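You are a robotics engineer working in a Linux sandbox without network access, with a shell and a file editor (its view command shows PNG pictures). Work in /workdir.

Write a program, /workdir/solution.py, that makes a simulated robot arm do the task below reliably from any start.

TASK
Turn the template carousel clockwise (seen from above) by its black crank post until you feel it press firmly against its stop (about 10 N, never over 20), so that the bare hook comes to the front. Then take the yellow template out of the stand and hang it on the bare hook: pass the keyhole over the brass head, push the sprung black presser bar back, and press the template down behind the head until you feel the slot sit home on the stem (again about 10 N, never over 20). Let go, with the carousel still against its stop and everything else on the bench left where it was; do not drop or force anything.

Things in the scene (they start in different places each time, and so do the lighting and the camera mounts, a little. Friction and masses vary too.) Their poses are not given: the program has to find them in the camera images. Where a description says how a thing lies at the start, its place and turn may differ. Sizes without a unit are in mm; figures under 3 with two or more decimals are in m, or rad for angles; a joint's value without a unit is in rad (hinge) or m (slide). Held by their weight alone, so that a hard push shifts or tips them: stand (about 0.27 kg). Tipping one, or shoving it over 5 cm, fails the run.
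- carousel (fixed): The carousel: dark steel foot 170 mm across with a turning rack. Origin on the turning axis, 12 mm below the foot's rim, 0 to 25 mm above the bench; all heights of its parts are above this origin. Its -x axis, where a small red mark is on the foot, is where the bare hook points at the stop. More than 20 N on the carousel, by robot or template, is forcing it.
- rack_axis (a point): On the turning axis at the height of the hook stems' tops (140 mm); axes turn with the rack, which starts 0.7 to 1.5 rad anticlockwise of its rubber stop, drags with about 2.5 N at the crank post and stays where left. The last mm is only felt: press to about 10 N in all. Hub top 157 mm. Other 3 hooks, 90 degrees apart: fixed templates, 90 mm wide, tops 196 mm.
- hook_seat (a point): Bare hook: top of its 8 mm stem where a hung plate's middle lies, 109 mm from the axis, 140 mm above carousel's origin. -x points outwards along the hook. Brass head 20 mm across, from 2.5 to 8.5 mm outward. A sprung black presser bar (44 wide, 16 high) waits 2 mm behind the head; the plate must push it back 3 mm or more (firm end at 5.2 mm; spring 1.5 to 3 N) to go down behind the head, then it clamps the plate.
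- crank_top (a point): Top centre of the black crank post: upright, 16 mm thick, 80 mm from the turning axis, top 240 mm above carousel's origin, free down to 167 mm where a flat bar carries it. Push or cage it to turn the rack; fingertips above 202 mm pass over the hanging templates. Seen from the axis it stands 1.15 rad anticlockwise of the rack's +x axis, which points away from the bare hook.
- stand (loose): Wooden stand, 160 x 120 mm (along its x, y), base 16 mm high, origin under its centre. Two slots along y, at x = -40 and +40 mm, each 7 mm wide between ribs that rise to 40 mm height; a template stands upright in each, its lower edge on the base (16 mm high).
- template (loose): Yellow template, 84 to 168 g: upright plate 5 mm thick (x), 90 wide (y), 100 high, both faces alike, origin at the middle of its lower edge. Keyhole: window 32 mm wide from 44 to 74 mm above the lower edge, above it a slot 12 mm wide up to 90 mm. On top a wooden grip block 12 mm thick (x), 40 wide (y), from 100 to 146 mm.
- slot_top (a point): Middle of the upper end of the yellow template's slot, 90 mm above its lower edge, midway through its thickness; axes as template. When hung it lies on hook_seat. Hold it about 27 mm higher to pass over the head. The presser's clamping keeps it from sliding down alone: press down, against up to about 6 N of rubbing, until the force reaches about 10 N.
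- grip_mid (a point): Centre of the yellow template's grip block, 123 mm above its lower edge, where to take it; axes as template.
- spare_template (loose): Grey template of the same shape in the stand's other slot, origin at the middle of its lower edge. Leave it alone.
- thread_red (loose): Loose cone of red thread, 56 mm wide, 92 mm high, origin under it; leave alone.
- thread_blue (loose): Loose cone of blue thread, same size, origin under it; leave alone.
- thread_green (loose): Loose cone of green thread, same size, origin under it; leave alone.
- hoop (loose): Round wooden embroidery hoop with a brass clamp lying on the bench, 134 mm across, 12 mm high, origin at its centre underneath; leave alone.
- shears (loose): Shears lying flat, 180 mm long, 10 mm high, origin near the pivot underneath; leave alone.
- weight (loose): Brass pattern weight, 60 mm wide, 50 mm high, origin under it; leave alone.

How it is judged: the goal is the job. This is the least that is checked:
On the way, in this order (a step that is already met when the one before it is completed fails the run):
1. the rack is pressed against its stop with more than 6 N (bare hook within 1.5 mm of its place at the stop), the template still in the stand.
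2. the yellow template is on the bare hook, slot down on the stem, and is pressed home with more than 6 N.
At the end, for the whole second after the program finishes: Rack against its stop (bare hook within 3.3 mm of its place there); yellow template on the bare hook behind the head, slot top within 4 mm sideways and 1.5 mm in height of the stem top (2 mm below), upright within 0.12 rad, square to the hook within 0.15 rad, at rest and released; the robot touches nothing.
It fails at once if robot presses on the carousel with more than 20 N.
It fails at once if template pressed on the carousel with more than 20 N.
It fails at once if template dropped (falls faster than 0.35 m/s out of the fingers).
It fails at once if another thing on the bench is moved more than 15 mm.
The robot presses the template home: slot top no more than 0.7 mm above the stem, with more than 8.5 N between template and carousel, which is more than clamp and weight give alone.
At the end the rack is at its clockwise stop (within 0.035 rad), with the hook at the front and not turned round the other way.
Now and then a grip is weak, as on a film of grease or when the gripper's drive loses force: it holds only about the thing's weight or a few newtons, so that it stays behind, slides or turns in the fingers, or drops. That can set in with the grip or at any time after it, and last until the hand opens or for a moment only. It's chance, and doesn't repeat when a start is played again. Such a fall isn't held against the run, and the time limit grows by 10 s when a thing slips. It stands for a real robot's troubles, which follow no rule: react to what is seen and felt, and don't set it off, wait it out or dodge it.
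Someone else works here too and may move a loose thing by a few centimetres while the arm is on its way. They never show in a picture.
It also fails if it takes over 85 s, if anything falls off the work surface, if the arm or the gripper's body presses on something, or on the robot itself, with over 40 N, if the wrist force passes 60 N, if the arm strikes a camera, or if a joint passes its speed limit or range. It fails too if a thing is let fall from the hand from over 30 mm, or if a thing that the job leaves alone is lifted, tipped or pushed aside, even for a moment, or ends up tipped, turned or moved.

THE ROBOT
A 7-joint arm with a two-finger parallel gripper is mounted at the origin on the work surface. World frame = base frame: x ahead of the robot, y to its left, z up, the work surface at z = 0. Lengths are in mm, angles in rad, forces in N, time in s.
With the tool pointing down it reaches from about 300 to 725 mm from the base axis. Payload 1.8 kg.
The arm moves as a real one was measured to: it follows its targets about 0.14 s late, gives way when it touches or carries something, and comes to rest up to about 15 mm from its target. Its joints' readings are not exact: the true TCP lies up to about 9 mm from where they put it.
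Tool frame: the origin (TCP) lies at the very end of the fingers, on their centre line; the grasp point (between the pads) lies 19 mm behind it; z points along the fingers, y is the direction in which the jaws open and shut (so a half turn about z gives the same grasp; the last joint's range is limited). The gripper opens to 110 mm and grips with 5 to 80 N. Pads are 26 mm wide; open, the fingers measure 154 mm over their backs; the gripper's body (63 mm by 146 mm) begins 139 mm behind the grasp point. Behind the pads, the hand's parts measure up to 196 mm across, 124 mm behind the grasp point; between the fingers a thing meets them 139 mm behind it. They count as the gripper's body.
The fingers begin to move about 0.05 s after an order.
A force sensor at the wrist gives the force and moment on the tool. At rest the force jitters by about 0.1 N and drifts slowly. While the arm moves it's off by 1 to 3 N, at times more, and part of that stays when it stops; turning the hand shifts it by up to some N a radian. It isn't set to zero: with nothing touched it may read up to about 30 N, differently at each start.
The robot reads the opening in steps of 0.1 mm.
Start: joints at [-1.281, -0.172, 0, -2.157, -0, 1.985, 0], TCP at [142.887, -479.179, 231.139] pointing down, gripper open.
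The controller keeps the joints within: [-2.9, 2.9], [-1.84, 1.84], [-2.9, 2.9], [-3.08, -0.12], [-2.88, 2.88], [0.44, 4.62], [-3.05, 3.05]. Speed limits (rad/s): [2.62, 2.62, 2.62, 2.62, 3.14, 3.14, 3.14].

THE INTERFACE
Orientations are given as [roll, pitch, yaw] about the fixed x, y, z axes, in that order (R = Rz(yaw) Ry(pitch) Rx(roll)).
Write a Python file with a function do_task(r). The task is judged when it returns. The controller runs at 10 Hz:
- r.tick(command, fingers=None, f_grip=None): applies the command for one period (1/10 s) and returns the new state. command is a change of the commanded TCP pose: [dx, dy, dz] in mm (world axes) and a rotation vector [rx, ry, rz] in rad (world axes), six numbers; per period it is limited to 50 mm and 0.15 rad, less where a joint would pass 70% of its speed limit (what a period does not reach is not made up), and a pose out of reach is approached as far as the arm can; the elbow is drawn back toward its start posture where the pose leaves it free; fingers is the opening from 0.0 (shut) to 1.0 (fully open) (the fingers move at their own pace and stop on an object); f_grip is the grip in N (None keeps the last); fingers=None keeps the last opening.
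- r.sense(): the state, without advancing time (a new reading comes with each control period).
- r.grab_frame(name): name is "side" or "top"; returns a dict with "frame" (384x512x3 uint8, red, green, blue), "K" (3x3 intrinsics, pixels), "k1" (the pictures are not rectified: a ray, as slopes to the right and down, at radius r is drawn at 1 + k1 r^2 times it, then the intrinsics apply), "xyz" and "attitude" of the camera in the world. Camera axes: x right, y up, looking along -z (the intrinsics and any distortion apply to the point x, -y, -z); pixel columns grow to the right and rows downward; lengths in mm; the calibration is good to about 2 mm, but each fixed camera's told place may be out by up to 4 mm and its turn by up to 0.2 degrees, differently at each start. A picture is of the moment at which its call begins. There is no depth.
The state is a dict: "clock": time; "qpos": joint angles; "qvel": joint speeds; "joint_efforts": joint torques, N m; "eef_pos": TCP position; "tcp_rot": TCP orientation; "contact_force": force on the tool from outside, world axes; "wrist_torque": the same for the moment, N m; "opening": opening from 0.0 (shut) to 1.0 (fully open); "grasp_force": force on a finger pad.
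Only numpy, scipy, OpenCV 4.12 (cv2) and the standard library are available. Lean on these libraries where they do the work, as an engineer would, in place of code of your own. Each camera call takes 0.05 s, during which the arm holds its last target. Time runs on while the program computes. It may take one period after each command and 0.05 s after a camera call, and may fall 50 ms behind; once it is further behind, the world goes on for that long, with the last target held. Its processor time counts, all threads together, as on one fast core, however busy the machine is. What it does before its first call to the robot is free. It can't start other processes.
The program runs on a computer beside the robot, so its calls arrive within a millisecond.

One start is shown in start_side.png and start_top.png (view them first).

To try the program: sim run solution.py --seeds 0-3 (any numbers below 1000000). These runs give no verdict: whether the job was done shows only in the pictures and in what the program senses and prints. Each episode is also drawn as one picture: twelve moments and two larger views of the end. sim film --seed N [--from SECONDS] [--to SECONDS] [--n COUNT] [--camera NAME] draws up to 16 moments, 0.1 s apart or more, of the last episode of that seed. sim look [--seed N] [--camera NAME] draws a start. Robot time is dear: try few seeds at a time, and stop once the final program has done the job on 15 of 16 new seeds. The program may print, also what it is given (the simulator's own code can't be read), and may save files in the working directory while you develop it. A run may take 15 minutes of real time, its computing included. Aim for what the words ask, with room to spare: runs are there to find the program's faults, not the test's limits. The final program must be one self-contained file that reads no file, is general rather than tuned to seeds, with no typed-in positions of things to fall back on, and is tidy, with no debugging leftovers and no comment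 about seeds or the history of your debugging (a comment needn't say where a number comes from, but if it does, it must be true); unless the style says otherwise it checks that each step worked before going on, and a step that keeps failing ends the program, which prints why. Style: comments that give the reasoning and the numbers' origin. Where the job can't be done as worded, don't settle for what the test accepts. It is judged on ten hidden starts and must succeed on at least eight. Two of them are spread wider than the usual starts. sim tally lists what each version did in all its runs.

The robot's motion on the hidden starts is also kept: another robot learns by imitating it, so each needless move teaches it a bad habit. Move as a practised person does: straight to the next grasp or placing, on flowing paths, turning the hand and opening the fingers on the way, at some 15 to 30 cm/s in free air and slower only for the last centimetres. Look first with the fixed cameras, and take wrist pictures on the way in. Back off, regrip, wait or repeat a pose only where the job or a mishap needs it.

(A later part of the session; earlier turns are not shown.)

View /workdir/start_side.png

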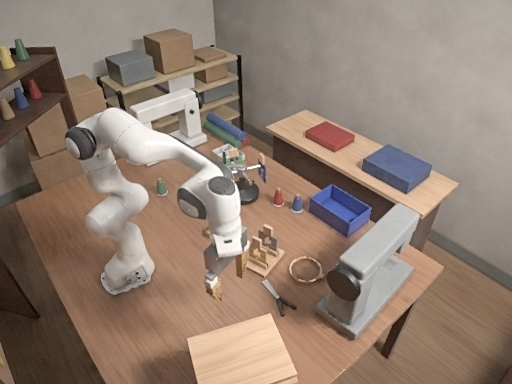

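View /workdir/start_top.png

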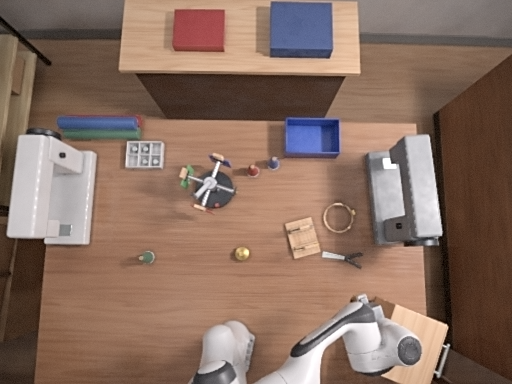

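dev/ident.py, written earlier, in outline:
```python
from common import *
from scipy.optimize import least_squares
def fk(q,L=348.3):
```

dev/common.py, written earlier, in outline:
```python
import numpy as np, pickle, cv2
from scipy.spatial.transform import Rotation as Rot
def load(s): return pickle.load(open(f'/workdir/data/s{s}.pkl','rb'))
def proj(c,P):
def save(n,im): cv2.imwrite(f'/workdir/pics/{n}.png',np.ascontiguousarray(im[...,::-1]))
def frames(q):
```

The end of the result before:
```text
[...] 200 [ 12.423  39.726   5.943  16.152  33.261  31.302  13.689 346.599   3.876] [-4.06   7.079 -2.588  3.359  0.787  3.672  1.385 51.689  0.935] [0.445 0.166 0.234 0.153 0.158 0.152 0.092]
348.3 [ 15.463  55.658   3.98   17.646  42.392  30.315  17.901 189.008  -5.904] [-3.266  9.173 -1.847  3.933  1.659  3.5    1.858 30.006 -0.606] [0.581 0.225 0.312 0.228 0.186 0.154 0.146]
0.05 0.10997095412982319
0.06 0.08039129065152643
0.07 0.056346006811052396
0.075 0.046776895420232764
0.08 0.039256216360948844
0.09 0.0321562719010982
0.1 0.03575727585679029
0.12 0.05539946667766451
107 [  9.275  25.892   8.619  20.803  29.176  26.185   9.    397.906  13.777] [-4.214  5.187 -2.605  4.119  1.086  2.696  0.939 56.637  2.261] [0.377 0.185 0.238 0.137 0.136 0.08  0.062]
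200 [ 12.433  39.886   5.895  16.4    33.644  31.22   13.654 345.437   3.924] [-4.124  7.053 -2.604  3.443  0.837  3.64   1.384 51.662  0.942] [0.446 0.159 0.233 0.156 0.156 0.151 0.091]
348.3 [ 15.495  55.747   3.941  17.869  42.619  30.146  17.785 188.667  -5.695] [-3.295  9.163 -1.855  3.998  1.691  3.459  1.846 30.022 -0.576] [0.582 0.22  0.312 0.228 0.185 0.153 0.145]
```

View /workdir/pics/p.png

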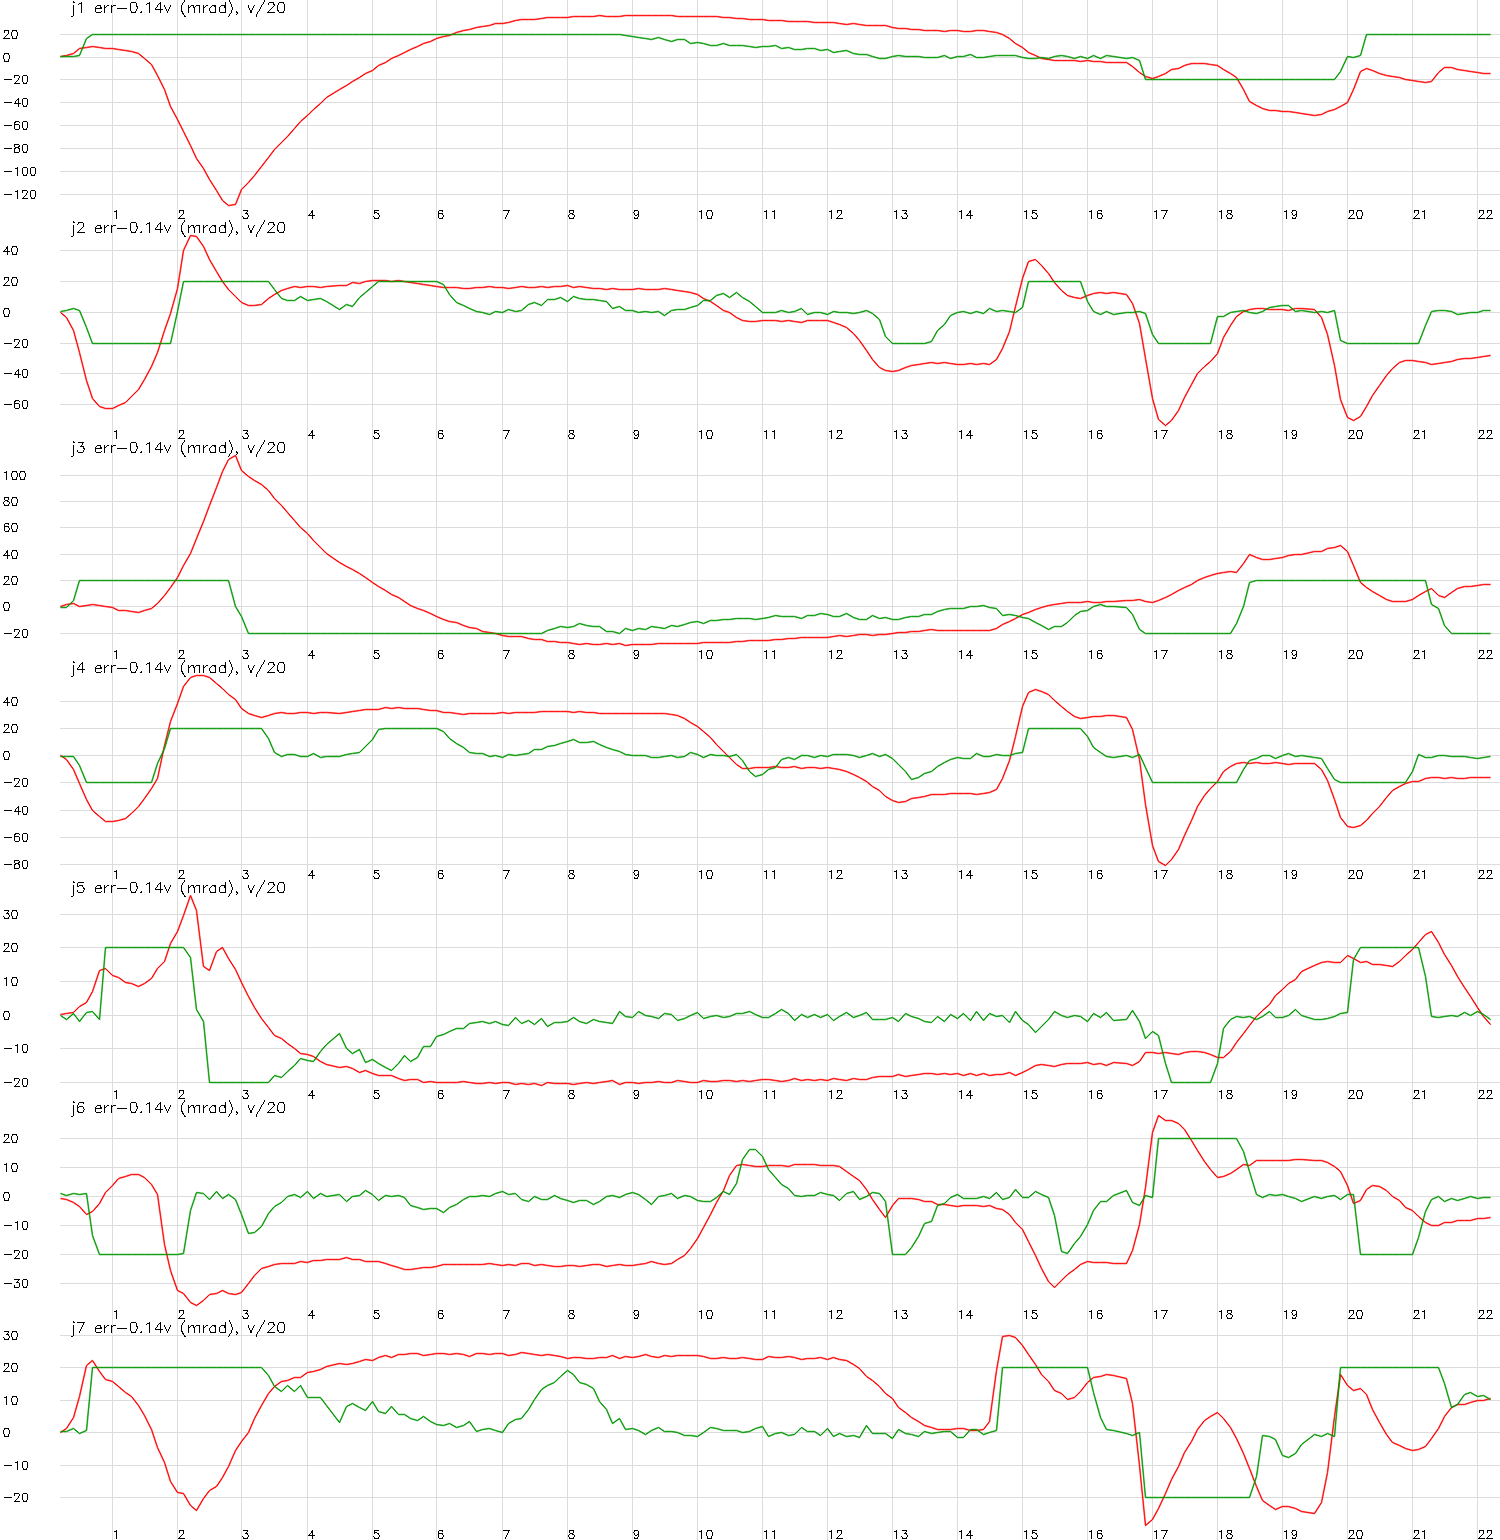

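```bash
cd /workdir/dev; cat > surr.py <<'E'
from ident import *
KQ=np.array([40,30,50,25,35,25,10.]);DQ=np.array([4,6,5,5,3,2,1.])
KX=np.array([400,400,400,15,15,15.]);DX=np.array([37,37,37,2,2,2.])
MS=[4.97,.647,3.23,3.59,1.23,1.67,1.9];COM=np.array([[4,2,-48],[-3,-29,3],[28,39,-67],[-53,104,27],[-12,41,-38],[60,-14,-11],[5,0,130]])
def cr(a,b): return np.stack([a[...,1]*b[...,2]-a[...,2]*b[...,1],a[...,2]*b[...,0]-a[...,0]*b[...,2],a[...,0]*b[...,1]-a[...,1]*b[...,0]],-1)
class Surr:
    def __init__(s,fr=(.95,1.2,.8,1.05,.7,.3,.39),arm=.1,ds=1,k=.09,ramp=0.,q=Q0,env=None):
        s.q=q.copy();s.qc=q.copy();s.v=np.zeros(7);s.fr=np.array(fr);s.arm=arm;s.ds=ds;s.k=k;s.t=0;s.ramp=ramp
        s.p,s.R,_,_=fk(q);s.env=env;s.f=np.zeros(3);s.tf=np.zeros(7)
    def sense(s):
        p,R,J,F=fk(s.q)
        return dict(clock=s.t,qpos=s.q.copy(),qvel=s.v+np.random.randn(7)*.003,eef_pos=p,tcp_rot=Rot.from_matrix(R).as_euler('xyz'),contact_force=s.f+np.random.randn(3)*.15,wrist_torque=np.zeros(3),opening=1.,grasp_force=0.)
    def tick(s,c,fingers=None,f_grip=None):
        c=np.array(c,float);s.p=s.p+c[:3];s.R=Rot.from_rotvec(c[3:]).as_matrix()@s.R;q=s.qc;q_old=q
        for it in range(3):
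            p,R,J,F=fk(q);Ji=np.linalg.pinv(J)
            q=q+Ji@np.r_[(s.p-p)/1000,Rot.from_matrix(s.R@R.T).as_rotvec()]+(s.k*(np.eye(7)-Ji@J)[:,2]*-q[2] if it==0 else 0)
        s.qc=q;n=10;h=.1/n
        p,R,J,F=fk(s.q,107);F=np.array(F);M=np.eye(7)*s.arm;pt,_,Jt,_=fk(s.q);qs=s.q.copy()
        for i in range(7):
            c=F[i,:3,3]+F[i,:3,:3]@COM[i];Jv=cr(F[:,:3,2],(c-F[:,:3,3])/1000);Jv[i+1:]=0;Jw=F[:,:3,2].copy();Jw[i+1:]=0
            M+=MS[i]*Jv@Jv.T+.005*MS[i]*Jw@Jw.T
        K=np.diag(KQ)+J.T@(KX[:,None]*J);D=(np.diag(DQ)+J.T@(DX[:,None]*J))*s.ds
        A=np.linalg.inv(M+h*D+h*h*K)
        for i in range(n):
            u=min(1,(i+1)*h/max(s.ramp,1e-6));qc=q_old+(q-q_old)*u
            if s.env: s.f=s.env(pt+1000*Jt[:3]@(s.q-qs))
            v=A@(M@s.v+h*(K@(qc-s.q)+Jt[:3].T@s.f+s.tf))
            for _ in range(4):
                for j in range(7):
                    t=min(max(s.tf[j]-v[j]/(h*A[j,j]),-s.fr[j]),s.fr[j]);v+=A[:,j]*h*(t-s.tf[j]);s.tf[j]=t
            s.v=v;s.q=s.q+h*v
        s.t+=.1;return s.sense()
def replay(log,**kw):
    S=Surr(**kw);cp=S.p.copy();cy=-1.281;o=[]
    for l in log:
        st=S.tick([*(l['cmd']-cp),0,0,l['cy']-cy]);cp,cy=l['cmd'],l['cy']
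        o.append(np.r_[st['eef_pos']-l['eef_pos'],200*(Rot.from_euler('xyz',st['tcp_rot'])*Rot.from_euler('xyz',l['tcp_rot']).inv()).as_rotvec(),5*(st['qpos'][2]-l['qpos'][2])])
    return np.array(o)
if __name__=='__main__':
    log,fr=pickle.load(open('../data/e399573.pkl','rb'))
    f=lambda x:replay(log,fr=x[:7],arm=x[7],ds=x[8],k=x[9],ramp=x[10]).ravel()
    x0=np.array([.95,1.2,.8,1.05,.7,.3,.39,.1,1,.09,.045])
    print(np.std(f(x0).reshape(-1,7),0))
    r=least_squares(f,x0,diff_step=.03,x_scale=x0,max_nfev=10,loss='soft_l1');print(r.x,np.std(r.fun.reshape(-1,7),0))
    plot('p',[('res',[l['clock'] for l in log],r.fun.reshape(-1,7)[:,:3]),('rot',[l['clock'] for l in log],r.fun.reshape(-1,7)[:,3:])])
E
time OMP_NUM_THREADS=1 python3 surr.py
```

```text
[3.202 7.063 1.201 0.501 0.44  2.012 0.149]
[0.982 0.546 0.368 1.51  0.827 0.487 0.399 0.083 1.08  0.099 0.136] [1.057 0.811 2.627 0.597 0.79  0.325 0.157]

real	1m17.452s
user	1m17.338s
sys	0m0.056s
```

```bash
cd /workdir/dev; python3 - <<'E'
t=open('surr.py').read()
t=t.replace("env=None):","env=None,delay=0.,bias=(0,0,0)):\n        s.delay=delay;s.bias=np.array([0,bias[0],0,bias[1],0,bias[2],0.]);s.qoo=q.copy()")
t=t.replace("u=min(1,(i+1)*h/max(s.ramp,1e-6));qc=q_old+(q-q_old)*u","u=((i+1)*h-s.delay)/.1;qc=q_old+(q-q_old)*min(u,1) if u>0 else q_old+(q_old-s.qoo)*u")
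t=t.replace("+s.tf))","+s.tf+s.bias))").replace("s.t+=.1;","s.t+=.1;s.qoo=q_old;")
t=t.replace("ramp=x[10])","delay=x[10]-.1,bias=x[11:14]-1)").replace("[.95,1.2,.8,1.05,.7,.3,.39,.1,1,.09,.045]","[.95,1.2,.6,1.05,.8,.4,.39,.1,1,.1,.09,1,1,1]").replace("max_nfev=10","max_nfev=14")
open('surr.py','w').write(t)
E
time OMP_NUM_THREADS=1 python3 surr.py
```

View /workdir/pics/p.png

```text
[2.272 4.38  0.966 0.426 0.398 1.208 0.162]
[1.206 1.431 0.435 0.988 0.845 0.345 0.405 0.061 1.031 0.097 0.118 2.426 0.323 1.04 ] [0.635 0.612 0.757 0.326 0.398 0.225 0.147]

real	2m39.471s
user	2m39.018s
sys	0m0.165s
```

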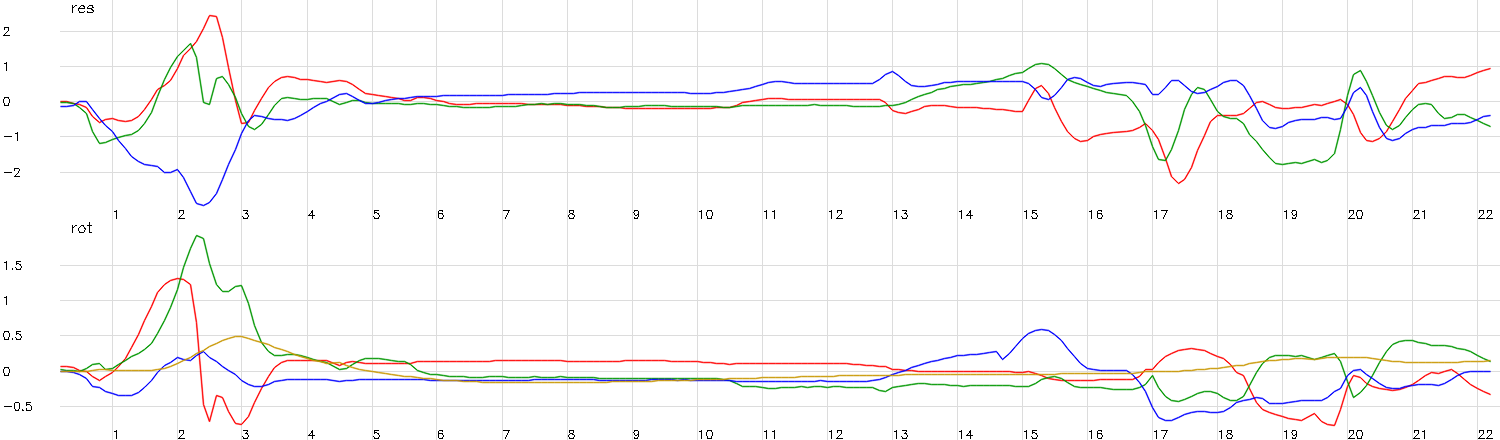

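```bash
cd /workdir/dev; cat > vis.py <<'E'
import cv2
import numpy as np
from scipy.spatial.transform import Rotation

cv2.setNumThreads(1)
UP = np.array([0.0, 0.0, 1.0])
HOOK_R, HOOK_Z = 109.0, 140.0
POST_R, POST_TOP, POST_ANGLE = 80.0, 240.0, 1.15
BASE_TOP, SLOT_X = 16.0, 40.0


def unit(angle):
    return np.array([np.cos(angle), np.sin(angle), 0.0])


def wrap(angle, period=2 * np.pi):
    return (angle + period / 2) % period - period / 2


def rot_z(angle):
    c, s = np.cos(angle), np.sin(angle)
    return np.array([[c, -s, 0], [s, c, 0], [0, 0, 1.0]])


class View:
    """One picture with its camera model."""

    def __init__(self, shot, shift=(0.0, 0.0)):
        self.rgb = shot["frame"].astype(np.float32)
        self.eye = np.asarray(shot["xyz"], float)
        self.axes = Rotation.from_euler("xyz", shot["attitude"]).as_matrix() * [1, -1, -1]
        self.focal, self.k1 = np.diag(shot["K"])[:2], shot["k1"]
        self.centre = shot["K"][:2, 2] + shift
        self.clear = np.ones(self.rgb.shape[:2], np.float32)

    def project(self, points):
        q = (points - self.eye) @ self.axes
        slope = q[..., :2] / q[..., 2:]
        return slope * (1 + self.k1 * (slope ** 2).sum(-1, keepdims=True)) * self.focal + self.centre

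    def sample(self, image, points):
        uv = self.project(points).astype(np.float32)
        return cv2.remap(image, uv[..., 0], uv[..., 1], cv2.INTER_LINEAR, borderMode=cv2.BORDER_REPLICATE)


BOX_FACES = [(0, 1, 3, 2), (4, 5, 7, 6), (0, 1, 5, 4), (2, 3, 7, 6), (0, 2, 6, 4), (1, 3, 7, 5)]


def box(paint, xs, ys, zs, shaded=False):
    corners = np.array([(x, y, z) for x in xs for y in ys for z in zs], float)
    if not shaded:
        return corners, [(paint, slice(None), None)]
    normals = np.repeat(np.eye(3), 2, 0) * np.tile([-1, 1], 3)[:, None]
    return corners, [(paint + str(i), list(f), n) for i, (f, n) in enumerate(zip(BOX_FACES, normals))]


def rod(paint, start, end, radius, cap=None, sides=12):
    start, end = np.array(start, float), np.array(end, float)
    a, b = np.linalg.svd((end - start)[None])[2][1:]
    turn = np.linspace(0, 2 * np.pi, sides, endpoint=False)[:, None]
    ring = radius * (np.cos(turn) * a + np.sin(turn) * b)
    faces = [(paint, slice(None), None)] + ([(cap, slice(sides, None), None)] if cap else [])
    return np.vstack([start + ring, end + ring]), faces


def plate(paint, block):
    x = (-2.5, 2.5)
    solids = [box(paint, x, (-45, 45), (0, 44)), box(paint, x, (-6, 6), (90, 100))]
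    for s in (-1, 1):
        solids += [box(paint, x, sorted((16 * s, 45 * s)), (44, 74)), box(paint, x, sorted((6 * s, 45 * s)), (74, 100))]
    return solids + [box(block, (-6, 6), (-20, 20), (100, 146), shaded=True)]


def make(D):
    global FOOT, RACK, HUNG, STAND, YELLOW, GREY, COLUMN
    FOOT = [rod("rim", (0, 0, D['fb']), (0, 0, D['ft']), 85, "foot", 32)]
    COLUMN = [box("mark", (-D['mr'] - D['ms'], -D['mr'] + D['ms']), (-D['ms'], D['ms']), (12, D['mz'])),
              rod("column", (0, 0, 12), (0, 0, D['hb']), D['cr'])]
    RACK = [rod("hub side", (0, 0, D['hb']), (0, 0, 157), D['hr'], "hub", 16),
            box("presser", (-108.5, -108.5 + D['pt']), (-22, 22), (D['pz'] - 8, D['pz'] + 8)),
            rod("brass", (-111.5, 0, 136), (-117.5, 0, 136), 10)]
    for k in range(4):
        d = unit(k * np.pi / 2)
        RACK.append(rod(f"spoke{k}", D['hr'] * d + D['sz'] * UP, D['sl'] * d + D['sz'] * UP, D['sr'], sides=8))
    bar = box("bar", (D['b0'], D['b1']), (-D['bw'], D['bw']), (D['bz'], 167))
    RACK.append((bar[0] @ rot_z(POST_ANGLE).T, bar[1]))
    post = POST_R * unit(POST_ANGLE)
    RACK.append(rod("post", post + 167 * UP, post + POST_TOP * UP, 8))
    HUNG = [plate(f"plate{k}", f"block{k}") for k in range(3)]
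    STAND = [box("wood", (-80, 80), (-60, 60), (0, BASE_TOP), shaded=True)]
    COL = [box("wood", sorted((x + s * 3.5, x + s * (3.5 + D['rt']))), (-D['rl'], D['rl']), (BASE_TOP, 40), shaded=True)
           for x in (-SLOT_X, SLOT_X) for s in (-1, 1)]
    STAND = STAND, COL
    YELLOW, GREY = plate("plate+", "wood"), plate("plate-", "wood")


D0 = dict(fb=-10, ft=12, mr=70, ms=8, mz=15, hb=125, cr=14, hr=26, pt=5, pz=136, sz=136, sl=103, sr=6, b0=-5, b1=88, bw=9, bz=159, rt=6, rl=50)
make(D0)


def carousel_parts(pose):
    origin, rack = pose[:3], pose[3]
    parts = [(FOOT, rot_z(pose[4]), origin, 0), (COLUMN, rot_z(pose[4]), origin, 1), (RACK, rot_z(rack), origin, 2)]
    for k, solids in enumerate(HUNG):
        angle = rack + (k - 1) * np.pi / 2
        parts.append((solids, rot_z(angle), origin + HOOK_R * unit(angle) + (HOOK_Z - 90) * UP, 2))
    return parts


def stand_parts(pose):
    origin, turn = np.array([pose[0], pose[1], 0.0]), rot_z(pose[2])
    return [(STAND[0], turn, origin, 0), (STAND[1], turn, origin, 1),
            (YELLOW, turn, origin + turn @ [SLOT_X, pose[3], BASE_TOP], 1),
            (GREY, turn, origin + turn @ [-SLOT_X, pose[4], BASE_TOP], 1)]


FINE = 5


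class Sketch:
    def __init__(self, view, parts, margin=7):
        self.view, self.paints = view, {None: 0}
        uv = view.project(np.vstack([v @ turn.T + at for solids, turn, at, _ in parts for v, _ in solids]))
        size = view.rgb.shape[1::-1]
        self.corner = np.clip(uv.min(0).astype(int) - margin, 0, np.subtract(size, 8))
        far = np.clip(uv.max(0).astype(int) + margin, self.corner + 8, size)
        crop = np.s_[self.corner[1]:far[1], self.corner[0]:far[0]]
        self.seen, self.clear = view.rgb[crop], view.clear[crop]
        h, w = self.clear.shape
        self.cell = (np.arange(h * FINE)[:, None] // FINE * w + np.arange(w * FINE) // FINE).astype(np.int32)

    def labels(self, parts):
        todo = []
        for solids, turn, at, layer in parts:
            eye = (self.view.eye - at) @ turn
            uv = self.view.project(np.vstack([v for v, _ in solids]) @ turn.T + at)
            uv = (((uv - self.corner + 0.5) * FINE - 0.5) * 16).round().astype(np.int32)
            first = 0
            for v, faces in solids:
                ray = eye - (v[0] + v[-1]) / 2 if len(v) == 8 else eye - v.mean(0)
                todo.append((layer, -ray @ ray, uv[first:first + len(v)], faces, ray))
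                first += len(v)
        canvas = np.zeros(self.cell.shape, np.uint8)
        for _, _, uv, faces, ray in sorted(todo, key=lambda item: item[:2]):
            for paint, which, normal in faces:
                if normal is None or normal @ ray > 0:
                    label = self.paints.setdefault(paint, len(self.paints))
                    cv2.fillConvexPoly(canvas, cv2.convexHull(uv[which]), label, cv2.LINE_8, 4)
        return canvas

    def learn(self, labels, blur):
        h, w = self.clear.shape
        n = len(self.paints)
        cover = np.bincount((self.cell * n + labels).ravel(), minlength=h * w * n).astype(np.float32)
        cover = cv2.GaussianBlur(cover.reshape(h, w, n) / FINE ** 2, (0, 0), 0.5)
        free = (cover[..., 0] > 0.97) * self.clear
        self.ground = (cv2.GaussianBlur(self.seen * free[..., None], (0, 0), 2.0) + 1e-3 * np.median(self.seen, (0, 1))) \
            / (cv2.GaussianBlur(free, (0, 0), 2.0)[..., None] + 1e-3)
        a = cover[..., 1:].reshape(-1, n - 1) * self.clear.reshape(-1, 1)
        b = (self.seen - cover[..., :1] * self.ground).reshape(-1, 3) * self.clear.reshape(-1, 1)
        mean = (a.T @ self.seen.reshape(-1, 3) + 1e-3 * 128) / (a.sum(0)[:, None] + 1e-3)
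        colours = np.linalg.solve(a.T @ a + 0.5 * np.eye(n - 1), a.T @ b + 0.5 * mean)
        self.palette = np.zeros((256, 4), np.uint8)
        self.palette[0, 3] = 255
        self.palette[1:n, :3] = np.clip(colours, 0, 255)
        self.area = dict(zip(list(self.paints)[1:], a.sum(0)))
        self.near = cv2.dilate((cover[..., 0] < 0.9).astype(np.float32), np.ones((3, 3))) * self.clear

    def draw(self, labels):
        fine = self.palette.view(np.uint32)[:, 0].take(labels).view(np.uint8).reshape(*labels.shape, 4)
        small = cv2.resize(fine, self.clear.shape[::-1], interpolation=cv2.INTER_AREA).astype(np.float32)
        small = cv2.GaussianBlur(small, (0, 0), 0.5)
        return small[..., :3] + small[..., 3:] / 255 * self.ground


CHANNELS = np.array([[.3, .59, .11], [1.2, -1.0, -.2], [-.5, -.9, 1.4]], np.float32)


def detail(image, blur):
    image = cv2.transform(image, CHANNELS)
    return cv2.GaussianBlur(image, (0, 0), blur) - cv2.GaussianBlur(image, (0, 0), blur + 2.0)


def fit(views, model, pose, steps, spread=None, blurs=(1.5, 1.0, 0.6, 0.6), pace=lambda: None):
    pose = np.array(pose, float)
    start, steps = pose.copy(), np.asarray(steps, float)
    free = np.flatnonzero(steps)
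    prior = np.zeros(len(free)) + 1e-3 if spread is None else (steps[free] / np.asarray(spread)[free]) ** 2
    sketches = [Sketch(v, model(pose)) for v in views]
    for blur in blurs:
        slopes = []
        for s in sketches:
            labels = s.labels(model(pose))
            s.learn(labels, blur)
            s.drawn = s.draw(labels)
            nudged = [[s.draw(s.labels(model(pose + sign * steps * (np.arange(len(pose)) == i)))) for sign in (1, -1)] for i in free]
            slopes.append(np.stack([detail((a - b) / 2 * s.clear[..., None], blur) for a, b in nudged], -1))
            pace()
        for inner in range(2):
            normal, pull = np.diag(prior), prior * ((start - pose)[free] / steps[free])
            for s, slope in zip(sketches, slopes):
                if inner:
                    s.drawn = s.draw(s.labels(model(pose)))
                miss = detail((s.seen - s.drawn) * s.clear[..., None], blur)
                size = (miss ** 2).sum(-1)
                noise = np.average(size, weights=s.near + 1e-6) + 1.0
                weight = s.near / (1 + size / (2 * noise)) / (noise * 3)
                a = (slope * weight[..., None, None]).reshape(-1, len(free))
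                normal, pull = normal + a.T @ slope.reshape(-1, len(free)), pull + a.T @ miss.ravel()
                s.match = 1 - (size * s.near).sum() / ((detail(s.seen * 1, blur) ** 2).sum(-1) * s.near + 1e-6).sum()
            pose[free] += np.clip(np.linalg.solve(normal, pull), -4, 4) * steps[free]
    fit.cov = np.sqrt(np.diag(np.linalg.inv(normal))) * steps[free]
    return pose, sketches


CELL = 4.0
GRID = np.stack(np.meshgrid(np.arange(180, 830, CELL), np.arange(-600, 560, CELL), [0.0], indexing="ij"), -1)[:, :, 0]


def chroma(rgb):
    log = np.log(rgb + 4.0)
    return np.stack([log[..., 0] - log[..., 1], log[..., 1] - log[..., 2]], -1)


def best_place(score):
    reach = np.hypot(GRID[..., 0], GRID[..., 1])
    score = np.where((reach > 280) & (reach < 800), score, -np.inf)
    at = np.unravel_index(score.argmax(), score.shape)
    return score[at], GRID[at][:2]


def spot_carousel(view):
    plan = view.sample(view.rgb, GRID + 24 * UP)
    bench = np.median(plan, (0, 1))
    tint = chroma(plan) - chroma(bench)
    steel = np.clip(-tint[..., 0] / 0.25, 0, 1) * (np.abs(tint[..., 1] + 0.25) < 0.3)
    dark = steel * np.clip(2.5 - 2.5 * plan[..., 0] / bench[0], 0, 1)
    r = np.hypot(*np.mgrid[-28:29, -28:29]) * CELL
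    disc, ring = r < 82, (r > 90) & (r < 112)
    score, xy = best_place(cv2.filter2D(dark.astype(np.float32), -1, disc / disc.sum() - ring / ring.sum()))
    origin = np.array([*xy, 12.0])
    angles = np.arange(0, 2 * np.pi, 0.03)
    rays = np.stack([unit(a) for a in angles])[:, None]
    red = view.sample(view.rgb, origin + 14 * UP + rays * np.array([64, 70, 76])[:, None]).mean(1)
    yaw = angles[(red[:, 0] - 1.5 * red[:, 1]).argmax()] + np.pi
    best = (-np.inf,)
    pale = cv2.GaussianBlur(view.rgb.min(-1), (0, 0), 0.7)
    for dx in (-6, 0, 6):
        for dy in (-6, 0, 6):
            spokes = view.sample(pale, origin + [dx, dy, 138] + rays * np.arange(35, 96, 6)[:, None]).mean(1)
            bar = view.sample(pale, origin + [dx, dy, 167] + rays * np.arange(30, 70, 6)[:, None]).mean(1)
            rack = yaw + np.arange(0.4, 1.8, 0.02)
            total = sum(np.interp(rack + k * np.pi / 2, angles, spokes, period=2 * np.pi) for k in range(4)) \
                + np.interp(rack + POST_ANGLE, angles, bar, period=2 * np.pi)
            best = max(best, (total.max(), dx, dy, rack[total.argmax()]))
    return np.array([xy[0] + best[1], xy[1] + best[2], 12.0, wrap(yaw) + best[3] - yaw, wrap(yaw)]), score


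def spot_stand(view):
    plan = view.sample(view.rgb, GRID + BASE_TOP * UP)
    tint = chroma(plan) - chroma(np.median(plan, (0, 1)))
    wood = np.exp(-((tint[..., 0] + 0.17) / 0.1) ** 2 - ((tint[..., 1] - 0.05) / 0.2) ** 2).astype(np.float32)
    x, y = np.mgrid[-30:31, -30:31] * CELL
    best = (-np.inf,)
    for yaw in np.arange(-np.pi / 2, np.pi / 2, np.pi / 24):
        out = np.maximum(np.abs(x * np.cos(yaw) + y * np.sin(yaw)) - 80, np.abs(y * np.cos(yaw) - x * np.sin(yaw)) - 60)
        inside, around = out < 0, (out > 2) & (out < 18)
        score, xy = best_place(cv2.filter2D(wood, -1, inside / inside.sum() - around / around.sum()))
        best = max(best, (score, *xy, yaw))
    return np.array([*best[1:], 0, 0]), best[0]
E
cat > tv.py <<'E'
from common import *
import vis,time
from vis import *
np.set_printoptions(precision=2,suppress=True,linewidth=200)
def show(s,k=4,n=90):
    o=[]
    for im in (s.seen*(.4+.6*s.clear[...,None]),s.drawn):
        c=np.zeros((n,n,3),np.uint8);im=np.clip(im,0,255)[:n,:n];c[:im.shape[0],:im.shape[1]]=im
        o.append(cv2.resize(c,None,fx=k,fy=k,interpolation=cv2.INTER_CUBIC))
    return np.hstack(o)
if __name__=='__main__':
  ims=[];im2=[]
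  for sd in range(12):
    d=load(sd);o=[]
    for j in range(2):
        v=View(d['top'][j]);t=time.process_time()
        c0,sc=spot_carousel(v);t1=time.process_time();c,S=fit([v],carousel_parts,c0,[1.5,1.5,0,.015,.03]);t2=time.process_time()
        s0,ss=spot_stand(v);t3=time.process_time();s,S2=fit([v],stand_parts,s0,[1.5,1.5,.02,1.5,1.5]);t4=time.process_time()
        print(sd,'%.2f'%sc,c,c-c0,'%.2f'%S[0].match,'| %.2f'%ss,s,s-s0,'%.2f'%S2[0].match,np.diff([t,t1,t2,t3,t4]))
    ims.append(show(S[0],3,80));im2.append(show(S2[0],4,60))
  save('z1',np.vstack([np.hstack((ims+im2)[i:i+4]) for i in range(0,24,4)]))
E
OMP_NUM_THREADS=1 python3 tv.py
```

View /workdir/pics/z1.png

```text
0 0.52 [659.7   -9.92  12.     1.05  -0.32] [-0.3  -1.92  0.    0.01 -0.03] 0.78 | 0.40 [ 510.38 -172.63   -0.04   15.66    3.47] [-1.62 -0.63 -0.04 15.66  3.47] 0.44 [0.05 0.12 0.14 0.07]
0 0.52 [659.69  -9.92  12.     1.05  -0.32] [-0.31 -1.92  0.    0.01 -0.02] 0.78 | 0.40 [ 510.37 -172.64   -0.05   15.76    3.41] [-1.63 -0.64 -0.05 15.76  3.41] 0.43 [0.04 0.11 0.13 0.06]
1 0.60 [615.87 197.66  12.     1.22   0.24] [-0.13  1.66  0.   -0.01  0.05] 0.67 | 0.58 [ 437.65 -151.93    0.14    0.     -2.45] [-2.35  0.07  0.01  0.   -2.45] 0.18 [0.04 0.11 0.13 0.07]
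1 0.60 [615.9  197.69  12.     1.22   0.24] [-0.1   1.69  0.   -0.01  0.05] 0.67 | 0.59 [ 437.65 -151.92    0.14    0.18   -2.43] [-2.35  0.08  0.01  0.18 -2.43] 0.17 [0.03 0.11 0.12 0.07]
2 0.53 [610.88  33.97  12.     0.93  -0.26] [-1.12  1.97  0.   -0.    0.09] 0.79 | 0.30 [ 510.48 -380.03   -0.61    1.89    0.47] [-1.52  3.97  0.04  1.89  0.47] 0.46 [0.04 0.11 0.13 0.08]
2 0.53 [610.85  33.99  12.     0.93  -0.27] [-1.15  1.99  0.   -0.    0.09] 0.79 | 0.31 [ 510.18 -379.99   -0.62    2.13   -1.44] [-1.82  4.01  0.04  2.13 -1.44] 0.44 [0.04 0.11 0.13 0.08]
3 0.50 [641.41 145.57  12.     1.23   0.18] [-2.59  1.57  0.    0.    0.17] 0.80 | 0.39 [ 456.42 -226.66    0.37    7.19    3.44] [ 0.42  1.34 -0.02  7.19  3.44] 0.57 [0.04 0.12 0.13 0.08]
3 0.50 [641.42 145.58  12.     1.23   0.18] [-2.58  1.58  0.   -0.01  0.2 ] 0.80 | 0.39 [ 456.45 -226.73    0.37    7.31    2.03] [ 0.45  1.27 -0.02  7.31  2.03] 0.57 [0.03 0.1  0.13 0.07]
4 0.53 [627.82 161.34  12.     0.96  -0.06] [-0.18  1.34  0.    0.    0.14] 0.78 | 0.42 [ 447.3  -313.77    0.09    4.78    2.16] [-0.7   2.23 -0.04  4.78  2.16] 0.56 [0.04 0.1  0.13 0.07]
4 0.53 [627.84 161.32  12.     0.96  -0.06] [-0.16  1.32  0.   -0.01  0.17] 0.78 | 0.42 [ 447.27 -313.76    0.09    4.62    1.44] [-0.73  2.24 -0.04  4.62  1.44] 0.55 [0.04 0.11 0.12 0.07]
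5 0.51 [637.96 170.06  12.     0.61  -0.16] [-2.04  2.06  0.    0.    0.01] 0.79 | 0.42 [ 453.55 -218.49   -0.24    4.99    9.85] [ 1.55 -2.49  0.03  4.99  9.85] 0.44 [0.04 0.12 0.13 0.07]
5 0.52 [637.88 170.05  12.     0.61  -0.17] [-2.12  2.05  0.    0.01  0.03] 0.79 | 0.42 [ 453.6  -218.34   -0.23    4.54   12.35] [ 1.6  -2.34  0.03  4.54 12.35] 0.44 [0.03 0.12 0.13 0.08]
6 0.34 [620.71  98.33  12.     1.41  -0.08] [-1.29 -1.67  0.    0.01  0.15] 0.81 | 0.30 [ 449.52 -196.61    0.14   -8.31   -6.44] [-2.48 -0.61  0.01 -8.31 -6.44] 0.30 [0.04 0.12 0.13 0.06]
6 0.35 [620.73  98.33  12.     1.41  -0.08] [-1.27 -1.67  0.    0.01  0.15] 0.81 | 0.30 [ 449.75 -196.49    0.14   -9.49   -5.48] [-2.25 -0.49  0.01 -9.49 -5.48] 0.30 [0.03 0.11 0.13 0.07]
7 0.52 [627.64 183.94  12.     0.78  -0.21] [-0.36 -2.06  0.   -0.    0.17] 0.77 | 0.37 [ 540.8  -337.93    0.5     1.29   -2.35] [ 0.8   2.07 -0.02  1.29 -2.35] 0.58 [0.04 0.11 0.13 0.07]
7 0.52 [627.61 183.93  12.     0.78  -0.21] [-0.39 -2.07  0.   -0.    0.17] 0.77 | 0.37 [ 540.68 -337.87    0.5     1.     -2.31] [ 0.68  2.13 -0.02  1.   -2.31] 0.58 [0.04 0.1  0.12 0.08]
8 0.52 [594.97 154.32  12.     1.27  -0.15] [-1.03  2.32  0.   -0.   -0.13] 0.81 | 0.32 [ 412.11 -247.69   -0.36    1.69   -0.18] [-3.89  0.31  0.04  1.69 -0.18] 0.44 [0.05 0.12 0.12 0.08]
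8 0.52 [594.95 154.32  12.     1.27  -0.15] [-1.05  2.32  0.   -0.   -0.13] 0.81 | 0.32 [ 411.95 -247.63   -0.35    1.03   -2.03] [-4.05  0.37  0.04  1.03 -2.03] 0.46 [0.04 0.11 0.12 0.08]
9 0.46 [648.9   93.76  12.     1.44   0.16] [0.9  3.76 0.   0.   0.12] 0.78 | 0.23 [ 438.19 -132.46    0.      2.96    5.38] [ 2.19 -0.46  0.    2.96  5.38] 0.34 [0.04 0.11 0.12 0.06]
9 0.46 [648.89  93.78  12.     1.44   0.16] [0.89 3.78 0.   0.   0.12] 0.77 | 0.23 [ 438.2  -132.58    0.      2.57    4.37] [ 2.2  -0.58  0.    2.57  4.37] 0.33 [0.03 0.11 0.12 0.06]
10 0.50 [619.76 113.5   12.     0.9   -0.24] [-2.24  1.5   0.    0.01  0.17] 0.78 | 0.45 [ 465.79 -272.12   -0.01    8.86    2.99] [-2.21 -0.12 -0.01  8.86  2.99] 0.52 [0.04 0.1  0.12 0.06]
10 0.50 [619.77 113.51  12.     0.9   -0.24] [-2.23  1.51  0.    0.01  0.17] 0.79 | 0.46 [ 465.82 -272.07   -0.01    8.35    3.02] [-2.18 -0.07 -0.01  8.35  3.02] 0.52 [0.03 0.1  0.13 0.07]
11 0.55 [593.73 124.68  12.     0.54  -0.33] [ 1.73 -1.32  0.    0.    0.18] 0.78 | 0.35 [ 417.82 -412.94    0.49   -1.68    0.81] [ 1.82  3.06 -0.03 -1.68  0.81] 0.49 [0.04 0.11 0.12 0.08]
11 0.55 [593.73 124.69  12.     0.54  -0.32] [ 1.73 -1.31  0.    0.    0.18] 0.78 | 0.35 [ 417.72 -412.54    0.49   -1.72    0.56] [ 1.72  3.46 -0.03 -1.72  0.56] 0.49 [0.04 0.11 0.13 0.08]
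```

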